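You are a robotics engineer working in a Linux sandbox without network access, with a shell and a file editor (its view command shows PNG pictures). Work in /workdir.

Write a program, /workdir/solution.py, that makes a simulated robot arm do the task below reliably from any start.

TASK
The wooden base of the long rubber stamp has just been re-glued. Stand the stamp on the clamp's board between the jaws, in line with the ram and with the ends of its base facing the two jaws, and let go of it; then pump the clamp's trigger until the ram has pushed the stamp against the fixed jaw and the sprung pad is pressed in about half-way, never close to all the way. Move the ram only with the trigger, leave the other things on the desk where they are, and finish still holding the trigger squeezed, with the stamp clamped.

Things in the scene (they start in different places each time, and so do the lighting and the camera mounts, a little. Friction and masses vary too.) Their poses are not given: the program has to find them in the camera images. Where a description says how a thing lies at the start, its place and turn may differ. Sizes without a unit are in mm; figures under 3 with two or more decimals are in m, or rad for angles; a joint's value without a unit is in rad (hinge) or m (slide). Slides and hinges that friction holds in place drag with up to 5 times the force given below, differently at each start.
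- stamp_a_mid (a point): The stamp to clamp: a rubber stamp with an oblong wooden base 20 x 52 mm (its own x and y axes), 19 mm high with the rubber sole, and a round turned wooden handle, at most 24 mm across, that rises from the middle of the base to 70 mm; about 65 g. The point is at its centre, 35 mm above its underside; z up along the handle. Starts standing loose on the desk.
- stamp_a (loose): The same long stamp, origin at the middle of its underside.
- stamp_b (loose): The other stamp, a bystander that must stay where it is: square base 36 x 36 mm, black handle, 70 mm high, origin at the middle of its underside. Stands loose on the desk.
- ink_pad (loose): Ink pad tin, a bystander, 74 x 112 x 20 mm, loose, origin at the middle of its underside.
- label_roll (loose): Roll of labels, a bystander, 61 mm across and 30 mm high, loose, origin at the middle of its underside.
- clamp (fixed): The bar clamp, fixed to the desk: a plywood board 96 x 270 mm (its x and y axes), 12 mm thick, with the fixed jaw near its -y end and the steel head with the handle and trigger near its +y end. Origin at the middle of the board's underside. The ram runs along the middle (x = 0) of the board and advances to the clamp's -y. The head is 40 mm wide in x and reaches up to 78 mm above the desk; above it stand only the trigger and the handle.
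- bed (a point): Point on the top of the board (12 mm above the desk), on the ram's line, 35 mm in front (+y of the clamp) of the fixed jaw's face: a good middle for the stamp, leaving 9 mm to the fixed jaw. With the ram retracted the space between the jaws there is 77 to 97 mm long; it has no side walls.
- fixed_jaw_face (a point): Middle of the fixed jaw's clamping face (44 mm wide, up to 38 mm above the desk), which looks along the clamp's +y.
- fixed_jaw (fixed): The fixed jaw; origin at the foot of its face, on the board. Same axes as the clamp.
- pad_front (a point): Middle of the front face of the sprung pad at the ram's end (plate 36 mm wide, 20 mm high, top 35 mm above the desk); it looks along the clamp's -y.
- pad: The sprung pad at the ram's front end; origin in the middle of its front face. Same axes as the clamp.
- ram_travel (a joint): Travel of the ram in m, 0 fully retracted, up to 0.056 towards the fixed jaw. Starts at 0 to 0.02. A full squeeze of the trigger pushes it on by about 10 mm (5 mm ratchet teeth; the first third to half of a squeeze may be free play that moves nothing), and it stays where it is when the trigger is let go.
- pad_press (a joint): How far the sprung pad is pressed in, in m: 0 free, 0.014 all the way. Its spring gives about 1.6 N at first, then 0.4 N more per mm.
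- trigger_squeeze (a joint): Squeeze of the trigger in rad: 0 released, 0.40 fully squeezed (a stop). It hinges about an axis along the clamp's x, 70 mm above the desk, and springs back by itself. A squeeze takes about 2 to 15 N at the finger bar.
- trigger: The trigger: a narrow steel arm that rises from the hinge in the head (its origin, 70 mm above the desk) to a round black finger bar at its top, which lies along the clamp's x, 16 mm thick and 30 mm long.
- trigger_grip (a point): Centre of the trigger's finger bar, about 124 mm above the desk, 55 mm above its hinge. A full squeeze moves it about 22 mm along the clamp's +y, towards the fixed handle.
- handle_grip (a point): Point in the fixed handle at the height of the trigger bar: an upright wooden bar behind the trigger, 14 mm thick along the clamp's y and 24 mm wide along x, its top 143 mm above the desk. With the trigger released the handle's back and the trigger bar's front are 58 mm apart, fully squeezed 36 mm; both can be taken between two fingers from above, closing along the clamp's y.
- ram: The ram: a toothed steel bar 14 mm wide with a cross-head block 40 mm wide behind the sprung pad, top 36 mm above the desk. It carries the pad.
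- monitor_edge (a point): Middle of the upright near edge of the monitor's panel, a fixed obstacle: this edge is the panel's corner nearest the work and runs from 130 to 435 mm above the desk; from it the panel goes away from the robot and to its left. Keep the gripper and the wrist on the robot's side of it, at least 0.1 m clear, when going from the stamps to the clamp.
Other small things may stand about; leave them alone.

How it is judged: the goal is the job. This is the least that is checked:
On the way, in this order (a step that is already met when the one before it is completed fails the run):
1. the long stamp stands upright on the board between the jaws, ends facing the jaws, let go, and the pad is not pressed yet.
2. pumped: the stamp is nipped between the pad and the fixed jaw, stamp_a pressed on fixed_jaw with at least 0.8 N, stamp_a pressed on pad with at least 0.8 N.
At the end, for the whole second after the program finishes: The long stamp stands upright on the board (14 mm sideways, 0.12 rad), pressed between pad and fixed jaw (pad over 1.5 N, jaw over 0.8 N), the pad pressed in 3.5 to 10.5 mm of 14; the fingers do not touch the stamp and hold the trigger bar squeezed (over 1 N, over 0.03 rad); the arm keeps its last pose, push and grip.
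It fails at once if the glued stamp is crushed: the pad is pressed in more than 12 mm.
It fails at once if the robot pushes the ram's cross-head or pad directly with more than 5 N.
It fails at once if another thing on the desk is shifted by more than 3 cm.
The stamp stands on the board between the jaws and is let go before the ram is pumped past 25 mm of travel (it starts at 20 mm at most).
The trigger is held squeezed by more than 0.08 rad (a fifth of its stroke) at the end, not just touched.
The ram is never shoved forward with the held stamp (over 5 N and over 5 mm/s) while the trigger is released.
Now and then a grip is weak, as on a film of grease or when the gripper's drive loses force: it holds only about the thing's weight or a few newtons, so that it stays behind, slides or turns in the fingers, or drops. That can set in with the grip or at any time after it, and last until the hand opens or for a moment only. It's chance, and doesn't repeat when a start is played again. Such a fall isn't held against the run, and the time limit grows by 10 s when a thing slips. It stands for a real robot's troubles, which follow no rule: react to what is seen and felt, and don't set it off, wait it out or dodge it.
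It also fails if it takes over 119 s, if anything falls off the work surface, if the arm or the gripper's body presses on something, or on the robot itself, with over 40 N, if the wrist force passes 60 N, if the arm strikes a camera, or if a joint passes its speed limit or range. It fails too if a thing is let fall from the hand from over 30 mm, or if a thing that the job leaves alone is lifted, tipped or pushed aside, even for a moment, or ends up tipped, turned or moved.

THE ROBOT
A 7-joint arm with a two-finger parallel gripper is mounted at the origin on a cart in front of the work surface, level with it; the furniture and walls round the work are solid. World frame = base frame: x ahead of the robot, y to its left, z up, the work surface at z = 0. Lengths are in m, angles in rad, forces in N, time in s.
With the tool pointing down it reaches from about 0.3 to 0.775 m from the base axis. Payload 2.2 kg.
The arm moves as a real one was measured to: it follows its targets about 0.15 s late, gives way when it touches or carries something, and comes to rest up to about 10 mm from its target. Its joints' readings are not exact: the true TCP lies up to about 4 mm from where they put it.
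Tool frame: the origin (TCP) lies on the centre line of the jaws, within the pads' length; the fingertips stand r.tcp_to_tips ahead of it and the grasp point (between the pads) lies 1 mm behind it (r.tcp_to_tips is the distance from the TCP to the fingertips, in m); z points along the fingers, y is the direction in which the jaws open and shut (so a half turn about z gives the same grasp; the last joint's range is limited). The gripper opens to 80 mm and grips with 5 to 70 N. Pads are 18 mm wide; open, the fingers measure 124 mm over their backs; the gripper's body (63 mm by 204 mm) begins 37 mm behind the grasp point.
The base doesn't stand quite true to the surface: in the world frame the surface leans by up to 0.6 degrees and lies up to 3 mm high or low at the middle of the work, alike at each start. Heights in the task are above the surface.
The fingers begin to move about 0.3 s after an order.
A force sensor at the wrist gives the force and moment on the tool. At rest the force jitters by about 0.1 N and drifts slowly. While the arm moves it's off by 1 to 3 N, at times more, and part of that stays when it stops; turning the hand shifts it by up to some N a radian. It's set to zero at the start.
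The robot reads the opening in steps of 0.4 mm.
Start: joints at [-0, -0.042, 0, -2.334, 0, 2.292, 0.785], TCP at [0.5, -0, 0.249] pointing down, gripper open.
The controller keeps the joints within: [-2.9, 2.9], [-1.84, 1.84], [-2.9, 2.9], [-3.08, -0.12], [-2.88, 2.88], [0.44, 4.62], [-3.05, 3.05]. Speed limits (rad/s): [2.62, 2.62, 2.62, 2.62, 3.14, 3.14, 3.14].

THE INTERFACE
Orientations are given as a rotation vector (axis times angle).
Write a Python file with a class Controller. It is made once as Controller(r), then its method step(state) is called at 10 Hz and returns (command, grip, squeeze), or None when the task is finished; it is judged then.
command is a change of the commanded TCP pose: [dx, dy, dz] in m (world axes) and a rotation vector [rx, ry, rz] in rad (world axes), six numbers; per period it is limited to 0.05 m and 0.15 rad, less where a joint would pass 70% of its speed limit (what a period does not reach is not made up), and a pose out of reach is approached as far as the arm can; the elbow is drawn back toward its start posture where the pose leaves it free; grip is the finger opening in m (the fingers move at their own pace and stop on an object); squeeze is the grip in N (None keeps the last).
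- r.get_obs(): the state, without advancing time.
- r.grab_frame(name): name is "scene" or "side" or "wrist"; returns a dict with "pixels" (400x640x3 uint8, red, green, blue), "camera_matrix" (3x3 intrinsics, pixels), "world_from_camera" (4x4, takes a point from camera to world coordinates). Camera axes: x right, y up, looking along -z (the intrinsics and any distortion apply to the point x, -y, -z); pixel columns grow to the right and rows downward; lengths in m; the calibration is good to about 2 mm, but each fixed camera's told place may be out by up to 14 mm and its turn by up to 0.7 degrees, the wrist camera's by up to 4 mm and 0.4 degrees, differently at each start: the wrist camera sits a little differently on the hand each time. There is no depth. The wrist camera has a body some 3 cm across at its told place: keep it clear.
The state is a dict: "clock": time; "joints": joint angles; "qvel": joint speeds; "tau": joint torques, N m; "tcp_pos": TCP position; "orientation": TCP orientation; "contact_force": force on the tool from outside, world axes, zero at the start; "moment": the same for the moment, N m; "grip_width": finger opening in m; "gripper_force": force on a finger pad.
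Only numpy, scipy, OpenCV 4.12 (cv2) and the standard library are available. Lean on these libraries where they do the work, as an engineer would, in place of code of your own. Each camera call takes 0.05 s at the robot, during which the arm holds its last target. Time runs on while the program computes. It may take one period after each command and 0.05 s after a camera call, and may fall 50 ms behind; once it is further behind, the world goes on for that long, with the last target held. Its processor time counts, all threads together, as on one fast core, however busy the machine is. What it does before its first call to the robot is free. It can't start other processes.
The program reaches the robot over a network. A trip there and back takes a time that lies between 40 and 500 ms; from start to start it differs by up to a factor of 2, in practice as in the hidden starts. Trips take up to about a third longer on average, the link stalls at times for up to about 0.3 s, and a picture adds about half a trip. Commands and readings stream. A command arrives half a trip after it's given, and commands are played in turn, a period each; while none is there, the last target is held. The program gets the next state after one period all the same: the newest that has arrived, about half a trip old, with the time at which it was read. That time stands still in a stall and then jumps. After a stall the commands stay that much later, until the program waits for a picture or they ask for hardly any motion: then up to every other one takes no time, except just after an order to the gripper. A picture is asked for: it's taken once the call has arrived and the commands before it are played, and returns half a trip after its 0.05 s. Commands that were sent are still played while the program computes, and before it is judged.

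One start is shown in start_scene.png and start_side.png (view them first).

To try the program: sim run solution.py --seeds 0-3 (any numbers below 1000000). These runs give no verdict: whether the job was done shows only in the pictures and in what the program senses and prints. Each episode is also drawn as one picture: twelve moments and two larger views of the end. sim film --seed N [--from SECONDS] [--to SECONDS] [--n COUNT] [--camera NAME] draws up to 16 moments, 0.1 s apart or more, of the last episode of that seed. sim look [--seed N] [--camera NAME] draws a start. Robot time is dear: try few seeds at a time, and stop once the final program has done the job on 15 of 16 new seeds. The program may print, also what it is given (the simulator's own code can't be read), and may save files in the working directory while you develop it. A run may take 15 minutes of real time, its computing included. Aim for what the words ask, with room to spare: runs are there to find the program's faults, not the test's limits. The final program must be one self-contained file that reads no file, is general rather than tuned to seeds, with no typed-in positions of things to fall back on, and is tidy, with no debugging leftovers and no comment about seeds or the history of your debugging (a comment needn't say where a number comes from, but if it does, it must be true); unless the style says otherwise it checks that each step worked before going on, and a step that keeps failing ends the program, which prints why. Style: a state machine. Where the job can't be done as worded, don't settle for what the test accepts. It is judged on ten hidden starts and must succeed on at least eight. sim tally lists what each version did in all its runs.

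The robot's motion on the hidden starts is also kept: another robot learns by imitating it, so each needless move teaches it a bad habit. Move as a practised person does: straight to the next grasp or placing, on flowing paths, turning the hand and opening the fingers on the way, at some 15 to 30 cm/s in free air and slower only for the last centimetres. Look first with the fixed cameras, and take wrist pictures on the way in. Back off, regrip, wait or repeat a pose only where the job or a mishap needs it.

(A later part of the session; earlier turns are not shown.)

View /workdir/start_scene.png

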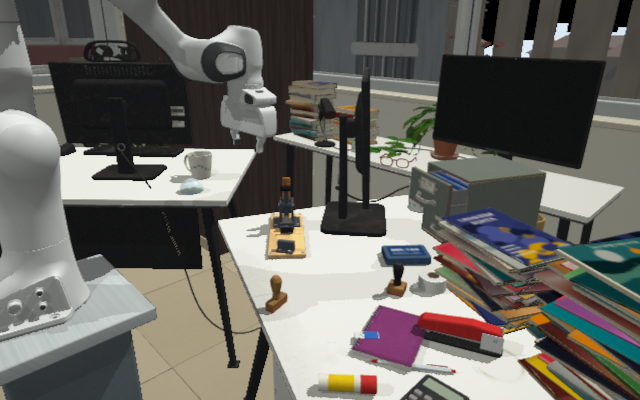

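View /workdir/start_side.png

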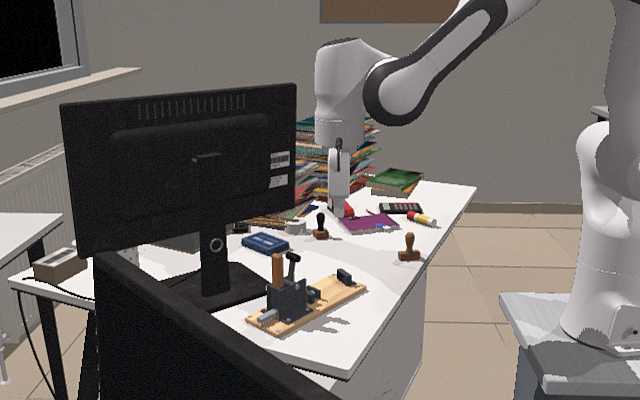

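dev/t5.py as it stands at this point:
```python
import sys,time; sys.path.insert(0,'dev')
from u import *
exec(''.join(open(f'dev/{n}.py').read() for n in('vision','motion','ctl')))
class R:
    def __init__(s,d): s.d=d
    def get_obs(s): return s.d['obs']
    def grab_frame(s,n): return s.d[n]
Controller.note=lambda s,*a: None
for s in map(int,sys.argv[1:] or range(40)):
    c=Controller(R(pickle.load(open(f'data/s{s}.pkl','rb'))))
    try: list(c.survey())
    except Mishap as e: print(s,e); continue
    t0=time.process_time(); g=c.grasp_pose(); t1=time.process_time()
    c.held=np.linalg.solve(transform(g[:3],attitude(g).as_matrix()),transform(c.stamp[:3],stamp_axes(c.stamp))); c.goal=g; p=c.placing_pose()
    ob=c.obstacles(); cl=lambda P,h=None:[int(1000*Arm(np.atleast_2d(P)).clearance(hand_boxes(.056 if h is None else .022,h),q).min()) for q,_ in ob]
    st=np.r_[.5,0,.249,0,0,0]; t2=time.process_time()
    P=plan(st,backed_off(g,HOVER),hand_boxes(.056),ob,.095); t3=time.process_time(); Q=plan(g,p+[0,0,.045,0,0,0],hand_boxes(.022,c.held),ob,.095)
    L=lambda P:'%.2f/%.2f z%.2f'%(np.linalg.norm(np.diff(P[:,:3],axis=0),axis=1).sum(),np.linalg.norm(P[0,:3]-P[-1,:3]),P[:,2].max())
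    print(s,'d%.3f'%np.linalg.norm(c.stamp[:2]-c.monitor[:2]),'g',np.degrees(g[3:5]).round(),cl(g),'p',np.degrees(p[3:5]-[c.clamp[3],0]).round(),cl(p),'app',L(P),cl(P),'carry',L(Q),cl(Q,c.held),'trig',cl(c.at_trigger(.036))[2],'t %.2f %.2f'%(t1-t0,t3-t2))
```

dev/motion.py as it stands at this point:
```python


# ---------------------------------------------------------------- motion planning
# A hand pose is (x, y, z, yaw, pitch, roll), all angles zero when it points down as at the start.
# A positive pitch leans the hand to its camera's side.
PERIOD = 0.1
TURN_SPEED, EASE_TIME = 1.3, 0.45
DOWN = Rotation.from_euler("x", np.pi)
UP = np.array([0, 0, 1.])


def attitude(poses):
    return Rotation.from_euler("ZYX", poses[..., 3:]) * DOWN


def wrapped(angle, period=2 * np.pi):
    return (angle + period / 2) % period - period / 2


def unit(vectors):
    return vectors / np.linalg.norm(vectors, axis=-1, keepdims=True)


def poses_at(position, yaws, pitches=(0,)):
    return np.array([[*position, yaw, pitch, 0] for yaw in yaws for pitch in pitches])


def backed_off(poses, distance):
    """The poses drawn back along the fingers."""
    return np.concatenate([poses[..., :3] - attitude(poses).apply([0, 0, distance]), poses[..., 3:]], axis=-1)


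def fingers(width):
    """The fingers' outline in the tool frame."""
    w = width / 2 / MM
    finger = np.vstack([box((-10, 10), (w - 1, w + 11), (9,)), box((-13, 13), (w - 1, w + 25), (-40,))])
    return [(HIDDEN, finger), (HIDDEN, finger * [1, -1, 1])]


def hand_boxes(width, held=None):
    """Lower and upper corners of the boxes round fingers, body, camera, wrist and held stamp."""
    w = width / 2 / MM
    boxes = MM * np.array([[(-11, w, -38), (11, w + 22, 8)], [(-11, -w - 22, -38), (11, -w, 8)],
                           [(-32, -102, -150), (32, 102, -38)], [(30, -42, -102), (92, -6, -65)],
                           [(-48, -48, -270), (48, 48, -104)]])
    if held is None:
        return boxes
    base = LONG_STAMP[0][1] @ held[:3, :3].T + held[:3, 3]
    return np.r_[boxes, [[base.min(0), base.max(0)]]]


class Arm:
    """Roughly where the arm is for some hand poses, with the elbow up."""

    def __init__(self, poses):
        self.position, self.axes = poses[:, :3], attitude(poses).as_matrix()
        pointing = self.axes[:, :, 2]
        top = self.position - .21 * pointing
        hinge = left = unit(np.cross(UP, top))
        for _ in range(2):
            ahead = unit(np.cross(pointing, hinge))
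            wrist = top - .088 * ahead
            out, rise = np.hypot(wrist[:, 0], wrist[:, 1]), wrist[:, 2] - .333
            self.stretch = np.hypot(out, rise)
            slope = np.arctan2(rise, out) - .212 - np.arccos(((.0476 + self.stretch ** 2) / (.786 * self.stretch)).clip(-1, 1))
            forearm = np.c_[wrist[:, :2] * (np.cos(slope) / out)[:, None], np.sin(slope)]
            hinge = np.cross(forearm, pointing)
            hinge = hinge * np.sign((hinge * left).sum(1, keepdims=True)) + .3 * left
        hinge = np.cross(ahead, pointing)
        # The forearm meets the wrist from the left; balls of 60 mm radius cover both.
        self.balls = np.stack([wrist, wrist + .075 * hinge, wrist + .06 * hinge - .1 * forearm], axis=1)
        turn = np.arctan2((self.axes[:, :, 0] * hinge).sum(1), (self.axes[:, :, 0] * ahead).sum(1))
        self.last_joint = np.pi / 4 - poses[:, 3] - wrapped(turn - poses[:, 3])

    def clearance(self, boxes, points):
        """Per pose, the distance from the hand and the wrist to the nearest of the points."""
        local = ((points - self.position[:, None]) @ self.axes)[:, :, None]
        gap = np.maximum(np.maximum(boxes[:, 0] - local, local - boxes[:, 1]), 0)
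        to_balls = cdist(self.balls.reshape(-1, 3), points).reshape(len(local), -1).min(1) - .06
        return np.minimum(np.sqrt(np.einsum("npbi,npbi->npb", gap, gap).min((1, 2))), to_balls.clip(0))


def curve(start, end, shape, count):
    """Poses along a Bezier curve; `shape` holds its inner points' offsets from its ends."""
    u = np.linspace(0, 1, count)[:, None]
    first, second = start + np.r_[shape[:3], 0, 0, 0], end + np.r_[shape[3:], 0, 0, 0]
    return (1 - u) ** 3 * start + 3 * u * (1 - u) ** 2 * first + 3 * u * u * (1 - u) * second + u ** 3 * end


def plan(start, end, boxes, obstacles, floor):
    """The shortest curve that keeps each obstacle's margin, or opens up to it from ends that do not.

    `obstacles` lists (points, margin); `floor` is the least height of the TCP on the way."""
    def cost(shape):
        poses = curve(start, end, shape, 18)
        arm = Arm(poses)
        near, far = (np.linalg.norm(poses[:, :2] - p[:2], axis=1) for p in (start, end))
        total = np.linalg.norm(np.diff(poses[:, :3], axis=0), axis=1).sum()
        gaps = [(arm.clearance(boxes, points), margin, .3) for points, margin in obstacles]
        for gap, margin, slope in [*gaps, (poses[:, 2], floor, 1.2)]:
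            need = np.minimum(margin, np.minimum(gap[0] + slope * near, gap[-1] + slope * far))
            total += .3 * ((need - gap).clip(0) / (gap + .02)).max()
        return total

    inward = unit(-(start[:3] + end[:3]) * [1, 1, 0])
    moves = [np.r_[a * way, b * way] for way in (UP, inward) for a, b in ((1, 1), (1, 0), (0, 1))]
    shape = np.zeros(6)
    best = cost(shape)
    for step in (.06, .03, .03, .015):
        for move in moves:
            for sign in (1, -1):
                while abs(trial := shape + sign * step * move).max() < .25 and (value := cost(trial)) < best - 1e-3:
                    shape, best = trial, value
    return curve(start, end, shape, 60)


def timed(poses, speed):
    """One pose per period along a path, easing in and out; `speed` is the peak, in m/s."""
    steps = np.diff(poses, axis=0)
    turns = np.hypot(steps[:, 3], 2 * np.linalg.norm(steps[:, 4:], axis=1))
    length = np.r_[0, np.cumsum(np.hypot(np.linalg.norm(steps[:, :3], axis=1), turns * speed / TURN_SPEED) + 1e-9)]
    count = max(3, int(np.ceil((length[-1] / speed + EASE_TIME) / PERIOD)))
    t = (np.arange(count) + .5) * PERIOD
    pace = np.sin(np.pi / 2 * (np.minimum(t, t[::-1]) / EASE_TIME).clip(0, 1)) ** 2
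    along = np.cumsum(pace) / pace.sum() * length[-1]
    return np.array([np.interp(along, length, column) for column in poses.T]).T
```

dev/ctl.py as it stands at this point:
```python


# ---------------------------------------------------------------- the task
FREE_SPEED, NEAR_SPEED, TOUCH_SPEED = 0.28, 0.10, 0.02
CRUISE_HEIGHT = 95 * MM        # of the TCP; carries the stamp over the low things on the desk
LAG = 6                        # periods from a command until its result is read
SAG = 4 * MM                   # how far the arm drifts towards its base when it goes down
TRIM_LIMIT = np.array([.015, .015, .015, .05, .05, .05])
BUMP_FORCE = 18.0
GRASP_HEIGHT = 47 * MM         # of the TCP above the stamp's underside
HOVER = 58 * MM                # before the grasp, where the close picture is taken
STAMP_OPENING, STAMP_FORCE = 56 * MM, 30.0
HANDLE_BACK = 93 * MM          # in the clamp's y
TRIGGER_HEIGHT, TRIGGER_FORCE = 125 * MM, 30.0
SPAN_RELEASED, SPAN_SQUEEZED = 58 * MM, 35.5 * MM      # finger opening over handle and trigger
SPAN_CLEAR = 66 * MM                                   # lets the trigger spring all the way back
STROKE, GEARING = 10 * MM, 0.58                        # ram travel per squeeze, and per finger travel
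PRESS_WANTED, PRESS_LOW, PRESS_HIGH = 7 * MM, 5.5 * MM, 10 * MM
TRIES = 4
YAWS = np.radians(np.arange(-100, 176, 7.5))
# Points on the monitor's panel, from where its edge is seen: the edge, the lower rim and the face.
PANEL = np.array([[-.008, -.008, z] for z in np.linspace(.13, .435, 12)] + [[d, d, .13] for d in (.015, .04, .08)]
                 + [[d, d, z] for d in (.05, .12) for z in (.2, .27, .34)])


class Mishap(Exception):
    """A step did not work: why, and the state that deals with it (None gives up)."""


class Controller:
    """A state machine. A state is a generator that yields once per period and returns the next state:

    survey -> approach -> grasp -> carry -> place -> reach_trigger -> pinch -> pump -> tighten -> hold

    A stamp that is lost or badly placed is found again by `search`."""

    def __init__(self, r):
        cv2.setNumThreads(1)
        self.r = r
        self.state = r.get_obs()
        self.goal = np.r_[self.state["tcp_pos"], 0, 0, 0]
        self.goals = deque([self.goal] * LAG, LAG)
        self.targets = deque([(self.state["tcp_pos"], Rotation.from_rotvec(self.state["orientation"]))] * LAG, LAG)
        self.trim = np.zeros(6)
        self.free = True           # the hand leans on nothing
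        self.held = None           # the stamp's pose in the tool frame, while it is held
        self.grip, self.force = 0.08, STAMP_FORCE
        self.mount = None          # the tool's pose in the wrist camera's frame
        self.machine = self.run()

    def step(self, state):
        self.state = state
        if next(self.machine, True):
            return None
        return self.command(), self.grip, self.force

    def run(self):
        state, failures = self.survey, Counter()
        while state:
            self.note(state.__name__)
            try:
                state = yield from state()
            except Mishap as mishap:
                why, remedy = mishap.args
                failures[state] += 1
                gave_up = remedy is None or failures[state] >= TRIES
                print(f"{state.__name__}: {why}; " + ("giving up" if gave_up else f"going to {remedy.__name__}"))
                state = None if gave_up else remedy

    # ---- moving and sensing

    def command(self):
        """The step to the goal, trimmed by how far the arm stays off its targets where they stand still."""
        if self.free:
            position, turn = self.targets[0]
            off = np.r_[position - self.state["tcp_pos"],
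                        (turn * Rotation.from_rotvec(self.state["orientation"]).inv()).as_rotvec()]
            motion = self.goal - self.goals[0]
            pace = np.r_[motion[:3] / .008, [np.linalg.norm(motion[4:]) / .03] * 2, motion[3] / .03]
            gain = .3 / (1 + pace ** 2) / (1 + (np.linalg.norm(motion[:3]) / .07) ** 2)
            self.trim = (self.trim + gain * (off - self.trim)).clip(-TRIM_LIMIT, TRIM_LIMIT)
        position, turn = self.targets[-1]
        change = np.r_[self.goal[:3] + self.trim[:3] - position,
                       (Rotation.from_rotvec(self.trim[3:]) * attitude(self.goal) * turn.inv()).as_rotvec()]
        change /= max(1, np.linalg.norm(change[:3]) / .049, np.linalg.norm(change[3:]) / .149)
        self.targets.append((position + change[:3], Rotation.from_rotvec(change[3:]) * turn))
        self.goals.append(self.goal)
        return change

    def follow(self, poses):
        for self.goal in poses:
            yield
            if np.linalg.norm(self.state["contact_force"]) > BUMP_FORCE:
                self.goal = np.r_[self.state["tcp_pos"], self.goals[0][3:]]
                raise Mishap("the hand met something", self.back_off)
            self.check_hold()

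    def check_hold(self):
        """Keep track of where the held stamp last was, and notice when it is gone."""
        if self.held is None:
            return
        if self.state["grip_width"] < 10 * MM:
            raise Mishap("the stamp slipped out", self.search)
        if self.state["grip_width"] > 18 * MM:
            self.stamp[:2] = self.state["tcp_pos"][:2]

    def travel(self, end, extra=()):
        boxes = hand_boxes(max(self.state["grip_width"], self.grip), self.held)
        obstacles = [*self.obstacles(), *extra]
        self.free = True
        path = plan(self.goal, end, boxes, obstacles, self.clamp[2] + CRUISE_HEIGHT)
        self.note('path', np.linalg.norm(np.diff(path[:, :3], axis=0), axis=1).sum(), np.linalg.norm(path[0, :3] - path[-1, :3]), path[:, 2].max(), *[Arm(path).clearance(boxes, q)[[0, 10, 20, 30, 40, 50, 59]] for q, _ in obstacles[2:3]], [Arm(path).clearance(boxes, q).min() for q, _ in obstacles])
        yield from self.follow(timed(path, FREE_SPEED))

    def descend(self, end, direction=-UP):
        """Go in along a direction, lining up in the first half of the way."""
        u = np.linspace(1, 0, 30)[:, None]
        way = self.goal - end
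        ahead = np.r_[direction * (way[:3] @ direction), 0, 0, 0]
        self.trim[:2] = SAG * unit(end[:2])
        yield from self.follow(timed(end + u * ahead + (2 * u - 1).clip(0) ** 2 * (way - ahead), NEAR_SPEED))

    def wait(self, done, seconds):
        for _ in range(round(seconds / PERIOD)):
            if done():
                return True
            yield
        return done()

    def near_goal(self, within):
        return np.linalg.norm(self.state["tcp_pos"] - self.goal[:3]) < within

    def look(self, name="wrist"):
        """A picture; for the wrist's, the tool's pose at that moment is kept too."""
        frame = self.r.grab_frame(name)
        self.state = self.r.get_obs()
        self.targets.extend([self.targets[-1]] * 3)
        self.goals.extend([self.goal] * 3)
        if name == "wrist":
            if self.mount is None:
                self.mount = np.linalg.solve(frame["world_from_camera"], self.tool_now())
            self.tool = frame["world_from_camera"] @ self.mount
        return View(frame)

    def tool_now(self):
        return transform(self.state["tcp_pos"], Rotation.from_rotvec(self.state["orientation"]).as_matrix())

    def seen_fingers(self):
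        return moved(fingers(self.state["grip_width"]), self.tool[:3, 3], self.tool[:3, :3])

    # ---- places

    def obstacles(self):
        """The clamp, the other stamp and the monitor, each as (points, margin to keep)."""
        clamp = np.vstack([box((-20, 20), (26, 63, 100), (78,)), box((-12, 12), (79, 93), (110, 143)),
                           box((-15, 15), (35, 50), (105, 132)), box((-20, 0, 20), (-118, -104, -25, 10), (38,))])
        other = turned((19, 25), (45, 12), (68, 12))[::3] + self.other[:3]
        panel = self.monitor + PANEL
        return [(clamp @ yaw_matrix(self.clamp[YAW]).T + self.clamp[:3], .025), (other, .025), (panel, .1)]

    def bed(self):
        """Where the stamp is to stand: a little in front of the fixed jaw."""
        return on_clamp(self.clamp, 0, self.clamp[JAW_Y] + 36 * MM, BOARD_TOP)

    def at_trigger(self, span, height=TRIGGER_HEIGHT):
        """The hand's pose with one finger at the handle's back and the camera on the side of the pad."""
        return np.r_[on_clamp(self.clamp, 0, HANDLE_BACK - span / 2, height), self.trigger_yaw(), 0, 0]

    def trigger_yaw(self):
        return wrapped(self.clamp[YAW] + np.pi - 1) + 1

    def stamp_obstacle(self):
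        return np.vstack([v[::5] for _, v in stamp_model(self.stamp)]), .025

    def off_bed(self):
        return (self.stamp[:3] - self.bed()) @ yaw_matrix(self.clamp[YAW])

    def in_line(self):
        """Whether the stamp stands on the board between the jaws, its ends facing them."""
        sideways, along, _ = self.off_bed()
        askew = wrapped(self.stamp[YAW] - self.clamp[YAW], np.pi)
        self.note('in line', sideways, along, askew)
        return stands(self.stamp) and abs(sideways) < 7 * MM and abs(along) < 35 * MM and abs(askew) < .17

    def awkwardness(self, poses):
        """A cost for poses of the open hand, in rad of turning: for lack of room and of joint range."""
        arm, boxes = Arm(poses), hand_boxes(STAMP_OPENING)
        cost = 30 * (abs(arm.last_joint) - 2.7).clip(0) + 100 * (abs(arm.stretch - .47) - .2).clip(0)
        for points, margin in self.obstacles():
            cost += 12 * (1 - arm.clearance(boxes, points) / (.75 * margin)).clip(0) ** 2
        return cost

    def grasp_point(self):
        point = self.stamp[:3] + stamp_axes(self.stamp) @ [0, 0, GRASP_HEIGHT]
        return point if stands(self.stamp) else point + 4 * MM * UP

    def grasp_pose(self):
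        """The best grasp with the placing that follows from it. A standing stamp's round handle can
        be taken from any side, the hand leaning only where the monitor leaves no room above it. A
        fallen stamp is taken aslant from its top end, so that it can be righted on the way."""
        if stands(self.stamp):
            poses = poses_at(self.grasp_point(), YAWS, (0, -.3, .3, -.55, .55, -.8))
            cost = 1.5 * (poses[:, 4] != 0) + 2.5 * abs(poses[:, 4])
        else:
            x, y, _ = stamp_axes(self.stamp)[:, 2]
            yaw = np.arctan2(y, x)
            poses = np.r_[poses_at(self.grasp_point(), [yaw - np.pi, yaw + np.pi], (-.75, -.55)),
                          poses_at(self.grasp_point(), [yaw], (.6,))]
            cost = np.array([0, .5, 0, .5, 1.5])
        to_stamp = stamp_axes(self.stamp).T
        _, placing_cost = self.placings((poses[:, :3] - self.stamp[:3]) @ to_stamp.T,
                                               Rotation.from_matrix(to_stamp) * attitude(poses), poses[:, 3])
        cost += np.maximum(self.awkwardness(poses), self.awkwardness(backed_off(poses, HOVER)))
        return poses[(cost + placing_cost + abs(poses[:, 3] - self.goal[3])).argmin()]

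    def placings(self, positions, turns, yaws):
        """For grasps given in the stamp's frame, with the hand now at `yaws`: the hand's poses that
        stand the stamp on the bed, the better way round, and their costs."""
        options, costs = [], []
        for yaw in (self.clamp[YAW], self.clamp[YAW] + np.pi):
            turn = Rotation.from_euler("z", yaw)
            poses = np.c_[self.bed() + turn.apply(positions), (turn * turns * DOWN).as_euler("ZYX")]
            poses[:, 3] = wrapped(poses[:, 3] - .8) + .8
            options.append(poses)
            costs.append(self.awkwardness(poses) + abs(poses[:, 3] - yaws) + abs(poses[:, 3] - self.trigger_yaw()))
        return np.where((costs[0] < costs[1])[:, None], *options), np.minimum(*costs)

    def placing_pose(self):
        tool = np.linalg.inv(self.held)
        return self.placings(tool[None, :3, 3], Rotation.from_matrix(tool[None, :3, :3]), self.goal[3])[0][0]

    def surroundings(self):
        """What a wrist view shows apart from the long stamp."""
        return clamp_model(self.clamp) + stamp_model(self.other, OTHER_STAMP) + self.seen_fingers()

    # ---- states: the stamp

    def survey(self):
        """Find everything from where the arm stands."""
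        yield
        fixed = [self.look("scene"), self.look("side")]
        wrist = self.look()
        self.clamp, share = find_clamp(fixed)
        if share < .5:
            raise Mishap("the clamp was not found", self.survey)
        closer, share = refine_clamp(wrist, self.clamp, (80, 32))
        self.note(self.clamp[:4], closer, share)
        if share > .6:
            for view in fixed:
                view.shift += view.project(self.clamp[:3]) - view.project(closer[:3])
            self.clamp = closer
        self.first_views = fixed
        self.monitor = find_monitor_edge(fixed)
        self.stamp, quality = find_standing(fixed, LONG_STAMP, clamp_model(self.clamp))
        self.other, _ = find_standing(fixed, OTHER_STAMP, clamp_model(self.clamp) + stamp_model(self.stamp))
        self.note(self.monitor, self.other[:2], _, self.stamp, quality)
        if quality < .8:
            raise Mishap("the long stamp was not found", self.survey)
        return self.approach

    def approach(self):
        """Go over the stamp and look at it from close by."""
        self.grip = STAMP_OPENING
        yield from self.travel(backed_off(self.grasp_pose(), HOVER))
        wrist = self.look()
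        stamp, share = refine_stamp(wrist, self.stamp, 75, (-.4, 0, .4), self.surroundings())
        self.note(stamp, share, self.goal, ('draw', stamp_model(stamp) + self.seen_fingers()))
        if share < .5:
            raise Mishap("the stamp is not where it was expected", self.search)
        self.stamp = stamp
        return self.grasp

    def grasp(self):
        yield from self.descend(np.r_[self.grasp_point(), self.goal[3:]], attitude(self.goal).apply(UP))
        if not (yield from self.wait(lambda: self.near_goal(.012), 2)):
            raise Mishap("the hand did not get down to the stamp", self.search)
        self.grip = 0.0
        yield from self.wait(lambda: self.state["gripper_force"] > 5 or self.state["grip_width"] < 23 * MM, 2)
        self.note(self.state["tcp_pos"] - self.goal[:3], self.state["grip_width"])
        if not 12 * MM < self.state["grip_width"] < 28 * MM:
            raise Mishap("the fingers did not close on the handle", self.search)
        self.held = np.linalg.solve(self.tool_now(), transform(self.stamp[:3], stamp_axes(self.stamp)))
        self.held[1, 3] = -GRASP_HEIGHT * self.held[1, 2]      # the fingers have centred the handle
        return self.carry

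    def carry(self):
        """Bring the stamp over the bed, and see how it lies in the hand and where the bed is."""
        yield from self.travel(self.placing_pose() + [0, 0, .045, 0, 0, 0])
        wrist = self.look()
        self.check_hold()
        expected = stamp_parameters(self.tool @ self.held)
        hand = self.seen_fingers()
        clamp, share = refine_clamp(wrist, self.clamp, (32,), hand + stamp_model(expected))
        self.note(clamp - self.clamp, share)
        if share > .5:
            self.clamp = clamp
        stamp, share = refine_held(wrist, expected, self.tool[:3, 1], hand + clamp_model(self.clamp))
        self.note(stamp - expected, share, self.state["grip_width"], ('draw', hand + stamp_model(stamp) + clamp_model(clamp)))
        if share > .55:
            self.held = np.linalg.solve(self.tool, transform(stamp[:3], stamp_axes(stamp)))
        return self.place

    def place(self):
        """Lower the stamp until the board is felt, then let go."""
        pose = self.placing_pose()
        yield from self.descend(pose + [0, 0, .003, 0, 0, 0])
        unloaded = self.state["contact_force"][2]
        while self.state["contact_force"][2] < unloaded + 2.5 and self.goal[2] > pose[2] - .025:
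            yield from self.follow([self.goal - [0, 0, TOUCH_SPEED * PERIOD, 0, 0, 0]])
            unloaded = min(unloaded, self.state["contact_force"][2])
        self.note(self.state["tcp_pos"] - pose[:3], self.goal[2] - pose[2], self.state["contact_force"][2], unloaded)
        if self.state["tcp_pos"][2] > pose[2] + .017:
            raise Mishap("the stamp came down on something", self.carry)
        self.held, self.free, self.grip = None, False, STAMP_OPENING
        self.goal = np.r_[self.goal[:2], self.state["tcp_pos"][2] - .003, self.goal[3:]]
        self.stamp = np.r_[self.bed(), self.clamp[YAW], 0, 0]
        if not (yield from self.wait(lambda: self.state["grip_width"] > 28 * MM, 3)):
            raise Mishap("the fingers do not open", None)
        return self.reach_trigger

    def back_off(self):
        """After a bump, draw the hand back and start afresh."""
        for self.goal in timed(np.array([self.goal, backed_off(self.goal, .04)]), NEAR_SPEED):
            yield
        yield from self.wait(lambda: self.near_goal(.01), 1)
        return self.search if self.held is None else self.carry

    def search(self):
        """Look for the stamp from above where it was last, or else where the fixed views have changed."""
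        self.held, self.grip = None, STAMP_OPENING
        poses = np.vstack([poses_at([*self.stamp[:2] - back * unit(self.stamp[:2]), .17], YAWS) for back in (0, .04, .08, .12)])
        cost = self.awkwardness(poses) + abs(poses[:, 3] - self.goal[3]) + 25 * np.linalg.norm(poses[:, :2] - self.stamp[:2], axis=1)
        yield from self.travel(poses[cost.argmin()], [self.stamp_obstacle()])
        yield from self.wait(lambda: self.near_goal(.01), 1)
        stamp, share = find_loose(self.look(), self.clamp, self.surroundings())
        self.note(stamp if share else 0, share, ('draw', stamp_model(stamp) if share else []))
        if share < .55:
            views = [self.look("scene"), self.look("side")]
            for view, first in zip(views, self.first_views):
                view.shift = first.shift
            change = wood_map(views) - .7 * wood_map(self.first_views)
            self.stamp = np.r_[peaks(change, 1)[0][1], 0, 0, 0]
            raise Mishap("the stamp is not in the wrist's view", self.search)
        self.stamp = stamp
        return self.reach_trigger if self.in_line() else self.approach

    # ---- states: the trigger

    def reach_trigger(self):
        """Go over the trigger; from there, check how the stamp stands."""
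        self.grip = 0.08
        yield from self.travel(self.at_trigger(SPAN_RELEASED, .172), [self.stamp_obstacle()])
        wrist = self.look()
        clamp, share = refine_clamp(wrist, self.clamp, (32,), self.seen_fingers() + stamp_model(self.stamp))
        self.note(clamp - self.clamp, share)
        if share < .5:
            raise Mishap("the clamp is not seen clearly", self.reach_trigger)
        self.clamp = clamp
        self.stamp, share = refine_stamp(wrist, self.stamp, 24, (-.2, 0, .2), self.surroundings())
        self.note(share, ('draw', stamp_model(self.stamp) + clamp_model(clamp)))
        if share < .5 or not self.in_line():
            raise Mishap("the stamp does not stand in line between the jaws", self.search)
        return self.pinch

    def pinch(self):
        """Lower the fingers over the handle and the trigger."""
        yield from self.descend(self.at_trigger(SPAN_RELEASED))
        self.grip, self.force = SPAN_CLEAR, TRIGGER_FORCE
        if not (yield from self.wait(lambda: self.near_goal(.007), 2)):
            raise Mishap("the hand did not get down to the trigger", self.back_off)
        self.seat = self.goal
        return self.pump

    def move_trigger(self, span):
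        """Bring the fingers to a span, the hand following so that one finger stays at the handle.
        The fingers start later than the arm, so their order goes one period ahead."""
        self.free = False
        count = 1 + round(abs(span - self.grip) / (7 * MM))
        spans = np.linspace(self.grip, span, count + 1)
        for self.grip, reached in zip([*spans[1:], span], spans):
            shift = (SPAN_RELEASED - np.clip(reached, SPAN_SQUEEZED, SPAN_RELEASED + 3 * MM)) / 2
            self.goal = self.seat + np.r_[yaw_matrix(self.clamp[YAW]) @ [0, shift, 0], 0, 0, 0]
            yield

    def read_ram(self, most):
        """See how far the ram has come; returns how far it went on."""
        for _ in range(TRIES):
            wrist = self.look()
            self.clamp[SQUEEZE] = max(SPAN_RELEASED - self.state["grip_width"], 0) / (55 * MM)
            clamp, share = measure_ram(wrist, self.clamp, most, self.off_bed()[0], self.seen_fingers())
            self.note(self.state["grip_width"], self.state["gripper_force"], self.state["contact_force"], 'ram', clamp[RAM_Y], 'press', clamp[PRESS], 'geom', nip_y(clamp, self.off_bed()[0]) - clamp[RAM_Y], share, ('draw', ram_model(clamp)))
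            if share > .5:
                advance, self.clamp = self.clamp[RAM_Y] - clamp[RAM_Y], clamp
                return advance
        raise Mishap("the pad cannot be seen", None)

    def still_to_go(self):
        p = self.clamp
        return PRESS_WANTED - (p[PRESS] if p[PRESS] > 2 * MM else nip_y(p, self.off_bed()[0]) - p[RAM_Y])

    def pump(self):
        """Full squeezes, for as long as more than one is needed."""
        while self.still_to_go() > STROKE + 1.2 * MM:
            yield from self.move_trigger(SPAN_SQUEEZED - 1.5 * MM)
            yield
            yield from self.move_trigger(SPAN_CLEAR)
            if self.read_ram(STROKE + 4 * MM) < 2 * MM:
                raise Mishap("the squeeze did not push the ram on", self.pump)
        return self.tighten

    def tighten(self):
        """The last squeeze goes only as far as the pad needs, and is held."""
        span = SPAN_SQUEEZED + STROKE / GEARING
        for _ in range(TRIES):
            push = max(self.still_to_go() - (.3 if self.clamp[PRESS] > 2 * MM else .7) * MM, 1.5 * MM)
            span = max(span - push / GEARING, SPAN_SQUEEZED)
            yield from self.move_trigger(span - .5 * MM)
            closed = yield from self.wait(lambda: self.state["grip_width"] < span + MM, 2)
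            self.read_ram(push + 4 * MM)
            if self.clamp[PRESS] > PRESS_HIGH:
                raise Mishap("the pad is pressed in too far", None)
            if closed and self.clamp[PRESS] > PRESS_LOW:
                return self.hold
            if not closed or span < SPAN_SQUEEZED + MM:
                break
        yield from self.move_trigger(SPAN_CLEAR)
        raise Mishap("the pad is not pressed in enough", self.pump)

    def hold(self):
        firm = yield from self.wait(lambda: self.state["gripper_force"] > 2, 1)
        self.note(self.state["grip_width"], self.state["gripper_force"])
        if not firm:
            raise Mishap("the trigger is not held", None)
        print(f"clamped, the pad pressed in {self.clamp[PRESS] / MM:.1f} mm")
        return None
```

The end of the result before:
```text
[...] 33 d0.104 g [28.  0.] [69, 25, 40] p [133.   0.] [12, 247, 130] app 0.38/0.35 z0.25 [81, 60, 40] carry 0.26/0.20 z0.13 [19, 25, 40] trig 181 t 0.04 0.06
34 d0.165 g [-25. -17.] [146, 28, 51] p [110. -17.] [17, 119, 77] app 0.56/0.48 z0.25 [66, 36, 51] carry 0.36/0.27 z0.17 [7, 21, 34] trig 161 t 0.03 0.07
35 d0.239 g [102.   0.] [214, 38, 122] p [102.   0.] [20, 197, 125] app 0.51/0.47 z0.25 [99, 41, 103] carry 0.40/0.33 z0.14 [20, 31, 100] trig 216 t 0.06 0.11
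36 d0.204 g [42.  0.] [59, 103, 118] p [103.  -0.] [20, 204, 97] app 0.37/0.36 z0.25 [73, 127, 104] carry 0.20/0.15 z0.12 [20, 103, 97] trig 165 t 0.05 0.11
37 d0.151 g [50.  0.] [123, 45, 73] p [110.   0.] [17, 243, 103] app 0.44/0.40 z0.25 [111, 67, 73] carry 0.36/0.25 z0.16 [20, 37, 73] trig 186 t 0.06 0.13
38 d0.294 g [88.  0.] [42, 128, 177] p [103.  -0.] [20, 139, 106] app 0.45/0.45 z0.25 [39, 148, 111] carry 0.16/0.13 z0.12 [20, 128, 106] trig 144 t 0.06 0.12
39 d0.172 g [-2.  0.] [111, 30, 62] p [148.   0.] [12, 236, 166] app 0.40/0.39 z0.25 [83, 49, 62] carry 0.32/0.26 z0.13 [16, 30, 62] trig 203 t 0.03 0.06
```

```bash
cd /workdir; python3 - <<'E'
def rep(s,a,b):
    assert s.count(a)==1,(a,s.count(a)); return s.replace(a,b)
s=open('dev/motion.py').read()
a=s.index('def curve'); b=s.index('def timed')
s=s[:a]+'''def curve(start, end, shape, count):
    """Poses along a Bezier curve. `shape` holds its inner points' offsets from its ends, then how
    late the hand turns."""
    u = np.linspace(0, 1, count)[:, None]
    points = start[:3], start[:3] + shape[:3], end[:3] + shape[3:6], end[:3]
    positions = sum(k * u ** i * (1 - u) ** (3 - i) * point for i, (k, point) in enumerate(zip((1, 3, 3, 1), points)))
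    t = u / (u + (1 - u) * np.exp(6 * shape[6]))
    return np.c_[positions, start[3:] + (end[3:] - start[3:]) * t * t * (3 - 2 * t)]


def plan(start, end, boxes, obstacles, floor):
    """The shortest curve that keeps each obstacle's margin, or opens up to it from ends that do not.

    `obstacles` lists (points, margin); `floor` is the least height of the TCP on the way."""
    def cost(shape):
        poses = curve(start, end, shape, 20)
        arm = Arm(poses)
        near, far = (np.linalg.norm(poses[:, :2] - p[:2], axis=1) for p in (start, end))
        total = np.linalg.norm(np.diff(poses[:, :3], axis=0), axis=1).sum() + .1 * abs(shape[6])
        gaps = [(arm.clearance(boxes, points), margin, .3) for points, margin in obstacles]
        for gap, margin, slope in [*gaps, (poses[:, 2], floor, 1.2)]:
            need = np.minimum(margin, np.minimum(gap[0] + slope * near, gap[-1] + slope * far))
            total += .3 * ((need - gap).clip(0) / (gap + .004)).max()
        return total

    inward = unit(-(start[:3] + end[:3]) * [1, 1, 0])
    moves = [np.r_[a * way, b * way, 0] for way in (UP, inward) for a, b in ((1, 1), (1, 0), (0, 1))]
    moves += [np.r_[np.zeros(6), 2], np.r_[np.cross(UP, inward), np.zeros(4)], np.r_[0, 0, 0, np.cross(UP, inward), 0]]
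    shape = np.zeros(7)
    best = cost(shape)
    for step in (.06, .03, .015):
        for move in moves:
            for sign in (1, -1):
                while abs(trial := shape + sign * step * move).max() < .25 and (value := cost(trial)) < best - 2e-3:
                    shape, best = trial, value
    return curve(start, end, shape, 60)


'''+s[b:]
open('dev/motion.py','w').write(s)
s=open('dev/ctl.py').read()
a=s.index('    def obstacles'); b=s.index('    def bed')
s=s[:a]+'''    def obstacles(self):
        """The clamp's head, the other stamp, the monitor and the jaws, each as (points, margin to keep)."""
        head = np.vstack([box((-20, 20), (26, 63, 100), (78,)), box((-12, 12), (79, 93), (110, 143)),
                          box((-15, 15), (35, 50), (105, 132))])
        jaws = box((-20, 0, 20), (-118, -104, self.clamp[RAM_Y] / MM - 20), (38,))
        head, jaws = (points @ yaw_matrix(self.clamp[YAW]).T + self.clamp[:3] for points in (head, jaws))
        other = self.other[:3] + turned((19, 25), (50, 12), (68, 10))[::3]
        return [(head, .035), (other, .03), (self.monitor + PANEL, .1), (jaws, .015)]

'''+s[b:]
s=rep(s,"cost += 12 * (1 - arm.clearance(boxes, points) / (.75 * margin)).clip(0) ** 2","cost += 3 * (min(margin, .065) / (arm.clearance(boxes, points) + .002) - 1).clip(0) ** 1.5")
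s=rep(s,"GRASP_HEIGHT = 47","GRASP_HEIGHT = 50")
s=rep(s,"(0, -.3, .3, -.55, .55, -.8)","(0, -.3, .3, -.55, .55, -.8, -1)")
open('dev/ctl.py','w').write(s)
E
OPENBLAS_NUM_THREADS=1 python3 dev/t5.py
```

```text
0 d0.112 g [ 42. -17.] [68, 8, 32, 53] p [ 58. -17.] [35, 42, 121, 15] app 0.48/0.43 z0.25 [59, 26, 49, 82] carry 0.27/0.17 z0.17 [54, 8, 32, 6] trig 78 t 0.03 0.09
1 d0.110 g [-10.   0.] [230, 24, 31, 124] p [140.   0.] [24, 325, 155, 16] app 0.47/0.40 z0.25 [104, 73, 31, 148] carry 0.39/0.28 z0.15 [27, 24, 31, 16] trig 206 t 0.03 0.08
2 d0.165 g [5. 0.] [136, 26, 60, 60] p [140.   0.] [26, 200, 117, 15] app 0.40/0.39 z0.25 [64, 47, 60, 85] carry 0.23/0.19 z0.12 [29, 25, 60, 19] trig 150 t 0.03 0.07
3 d0.158 g [42.  0.] [210, 25, 63, 122] p [132.   0.] [34, 178, 114, 16] app 0.44/0.41 z0.25 [107, 46, 63, 117] carry 0.33/0.25 z0.12 [38, 25, 63, 17] trig 174 t 0.03 0.08
4 d0.152 g [-18.   0.] [136, 46, 54, 52] p [132.   0.] [34, 232, 95, 15] app 0.30/0.30 z0.25 [99, 88, 54, 83] carry 0.20/0.17 z0.11 [38, 46, 54, 19] trig 139 t 0.03 0.07
5 d0.154 g [-10.   0.] [194, 91, 39, 125] p [140.   0.] [25, 341, 102, 15] app 0.51/0.45 z0.25 [104, 118, 39, 102] carry 0.37/0.27 z0.15 [28, 91, 39, 16] trig 148 t 0.06 0.13
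6 d0.220 g [58.  0.] [151, 43, 110, 91] p [118.   0.] [43, 93, 74, 17] app 0.50/0.47 z0.25 [61, 62, 102, 82] carry 0.26/0.20 z0.11 [55, 35, 74, 20] trig 123 t 0.07 0.16
7 d0.266 g [-2.  0.] [121, 127, 160, 30] p [132.   0.] [34, 148, 90, 15] app 0.40/0.40 z0.25 [61, 158, 137, 68] carry 0.16/0.13 z0.12 [39, 113, 90, 14] trig 133 t 0.06 0.13
8 d0.237 g [-2.  0.] [209, 57, 125, 99] p [133.   0.] [35, 237, 135, 15] app 0.44/0.44 z0.25 [57, 102, 105, 93] carry 0.29/0.24 z0.13 [39, 57, 100, 19] trig 199 t 0.06 0.13
9 d0.153 g [-2.  0.] [125, 33, 58, 67] p [42.  0.] [26, 37, 122, 16] app 0.49/0.43 z0.25 [54, 42, 58, 88] carry 0.32/0.19 z0.17 [31, 15, 58, 20] trig 157 t 0.03 0.08
10 d0.151 g [5. 0.] [63, 27, 47, 53] p [140.   0.] [25, 126, 97, 15] app 0.38/0.37 z0.25 [35, 50, 47, 81] carry 0.16/0.14 z0.11 [28, 24, 47, 19] trig 133 t 0.03 0.07
11 d0.181 g [42.  0.] [204, 27, 106, 102] p [222.   0.] [29, 188, 100, 15] app 0.40/0.38 z0.25 [128, 53, 101, 120] carry 0.29/0.22 z0.11 [32, 27, 98, 16] trig 126 t 0.03 0.07
12 d0.111 g [ 12. -46.] [190, 20, 52, 119] p [118. -46.] [67, 80, 71, 19] app 0.48/0.45 z0.25 [90, 26, 82, 102] carry 0.35/0.27 z0.15 [61, 20, 45, 13] trig 140 t 0.03 0.08
13 d0.116 g [ 50. -17.] [151, 24, 39, 74] p [ 50. -17.] [33, 90, 131, 13] app 0.50/0.42 z0.25 [88, 45, 55, 79] carry 0.22/0.19 z0.12 [56, 24, 38, 6] trig 132 t 0.03 0.08
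14 d0.052 g [ 65. -57.] [227, 22, 46, 122] p [ 95. -57.] [83, 24, 96, 17] app 0.50/0.43 z0.25 [83, 39, 91, 117] carry 0.37/0.24 z0.15 [63, 22, 46, 15] trig 200 t 0.03 0.09
15 d0.111 g [50.  0.] [170, 28, 42, 99] p [110.   0.] [31, 190, 102, 19] app 0.42/0.38 z0.25 [112, 47, 42, 108] carry 0.35/0.23 z0.14 [51, 27, 42, 20] trig 148 t 0.04 0.09
16 d0.088 g [ 12. -17.] [57, 44, 22, 57] p [103. -17.] [45, 24, 77, 22] app 0.52/0.42 z0.25 [41, 41, 26, 83] carry 0.30/0.18 z0.17 [57, 30, 21, 9] trig 90 t 0.03 0.08
17 d0.112 g [42.  0.] [113, 73, 36, 47] p [42.  0.] [27, 92, 100, 16] app 0.38/0.35 z0.25 [94, 95, 36, 71] carry 0.17/0.15 z0.11 [32, 65, 36, 14] trig 149 t 0.04 0.09
18 d0.224 g [42.  0.] [181, 93, 131, 81] p [222.   0.] [29, 169, 114, 15] app 0.35/0.35 z0.25 [100, 119, 107, 101] carry 0.21/0.19 z0.11 [32, 93, 101, 18] trig 138 t 0.03 0.07
19 d0.115 g [80.  0.] [145, 30, 35, 109] p [215.   0.] [17, 165, 139, 15] app 0.43/0.39 z0.25 [70, 53, 35, 92] carry 0.35/0.22 z0.17 [21, 16, 35, 19] trig 140 t 0.03 0.08
20 d0.291 g [28.  0.] [271, 106, 190, 166] p [133.   0.] [34, 303, 107, 16] app 0.46/0.46 z0.25 [96, 130, 124, 123] carry 0.34/0.30 z0.13 [39, 106, 102, 19] trig 171 t 0.04 0.07
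21 d0.149 g [42.  0.] [81, 28, 43, 68] p [43.  0.] [26, 36, 103, 16] app 0.50/0.45 z0.25 [53, 50, 43, 86] carry 0.23/0.18 z0.14 [31, 19, 43, 20] trig 90 t 0.05 0.10
22 d0.195 g [-18.   0.] [286, 92, 41, 197] p [132.   0.] [34, 176, 103, 15] app 0.61/0.50 z0.25 [117, 43, 41, 141] carry 0.52/0.35 z0.15 [39, 29, 41, 19] trig 165 t 0.03 0.08
23 d0.105 g [148.   0.] [138, 37, 47, 66] p [133.   0.] [34, 263, 108, 16] app 0.32/0.32 z0.25 [108, 82, 47, 101] carry 0.20/0.19 z0.11 [39, 37, 47, 17] trig 153 t 0.03 0.07
24 d0.091 g [ 58. -32.] [124, 20, 46, 60] p [103. -32.] [72, 75, 100, 24] app 0.46/0.41 z0.25 [44, 39, 70, 64] carry 0.26/0.18 z0.14 [63, 20, 46, 14] trig 150 t 0.04 0.08
25 d0.187 g [-2.  0.] [243, 26, 78, 140] p [132.   0.] [34, 180, 115, 15] app 0.47/0.44 z0.25 [114, 37, 78, 133] carry 0.44/0.29 z0.16 [38, 23, 78, 19] trig 169 t 0.04 0.08
26 d0.127 g [ 42. -32.] [145, 53, 64, 53] p [ 58. -32.] [57, 54, 97, 15] app 0.50/0.46 z0.25 [79, 60, 94, 85] carry 0.23/0.18 z0.14 [62, 42, 64, 10] trig 107 t 0.03 0.08
27 d0.228 g [125.   0.] [210, 44, 114, 146] p [125.   0.] [43, 223, 107, 16] app 0.48/0.46 z0.25 [99, 72, 100, 123] carry 0.30/0.26 z0.12 [49, 44, 102, 20] trig 165 t 0.03 0.07
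28 d0.021 g [ 88. -57.] [215, 45, 18, 142] p [ 13. -57.] [24, 136, 181, 12] app 0.42/0.42 z0.25 [88, 53, 0, 113] carry 0.27/0.21 z0.13 [32, 27, 18, 10] trig 126 t 0.03 0.07
29 d0.225 g [58.  0.] [195, 58, 129, 99] p [118.   0.] [43, 230, 122, 17] app 0.41/0.40 z0.25 [77, 95, 102, 98] carry 0.25/0.22 z0.13 [58, 58, 100, 20] trig 184 t 0.03 0.07
30 d0.183 g [58.  0.] [139, 33, 88, 71] p [132.   0.] [34, 129, 59, 15] app 0.38/0.37 z0.25 [88, 58, 88, 87] carry 0.19/0.14 z0.12 [38, 17, 61, 19] trig 117 t 0.03 0.07
31 d0.110 g [ 35. -46.] [65, 78, 64, 28] p [155. -46.] [37, 23, 33, 10] app 0.49/0.47 z0.25 [52, 77, 99, 54] carry 0.21/0.14 z0.14 [44, 50, 33, 10] trig 50 t 0.03 0.07
32 d0.226 g [-32.   0.] [262, 112, 128, 135] p [132.   0.] [35, 327, 121, 15] app 0.41/0.41 z0.25 [100, 146, 102, 112] carry 0.32/0.29 z0.12 [39, 112, 102, 19] trig 173 t 0.03 0.07
33 d0.104 g [28.  0.] [142, 28, 40, 71] p [133.   0.] [34, 248, 130, 15] app 0.37/0.35 z0.25 [85, 63, 40, 94] carry 0.26/0.20 z0.14 [39, 28, 40, 19] trig 181 t 0.03 0.07
34 d0.165 g [-18. -17.] [157, 27, 49, 136] p [118. -17.] [58, 125, 68, 16] app 0.54/0.48 z0.25 [68, 32, 52, 93] carry 0.42/0.27 z0.18 [65, 19, 49, 6] trig 161 t 0.03 0.08
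35 d0.239 g [118.   0.] [286, 31, 123, 206] p [117.   0.] [43, 194, 138, 17] app 0.50/0.47 z0.25 [99, 43, 100, 150] carry 0.40/0.33 z0.15 [57, 30, 100, 16] trig 216 t 0.03 0.07
36 d0.204 g [58.  0.] [138, 101, 97, 71] p [118.   0.] [42, 226, 99, 18] app 0.37/0.36 z0.25 [70, 126, 97, 84] carry 0.19/0.15 z0.11 [57, 101, 97, 17] trig 165 t 0.03 0.07
37 d0.151 g [58.  0.] [216, 41, 75, 123] p [118.   0.] [43, 233, 110, 17] app 0.45/0.40 z0.25 [110, 63, 75, 135] carry 0.36/0.25 z0.15 [58, 35, 75, 20] trig 186 t 0.03 0.08
38 d0.294 g [102.   0.] [124, 137, 181, 30] p [118.   0.] [43, 154, 110, 17] app 0.45/0.45 z0.25 [38, 156, 114, 68] carry 0.17/0.13 z0.13 [57, 137, 110, 15] trig 144 t 0.03 0.07
39 d0.172 g [-10.   0.] [210, 27, 61, 110] p [140.   0.] [25, 250, 158, 15] app 0.40/0.39 z0.25 [93, 48, 61, 115] carry 0.31/0.26 z0.13 [28, 27, 61, 19] trig 203 t 0.03 0.07
```

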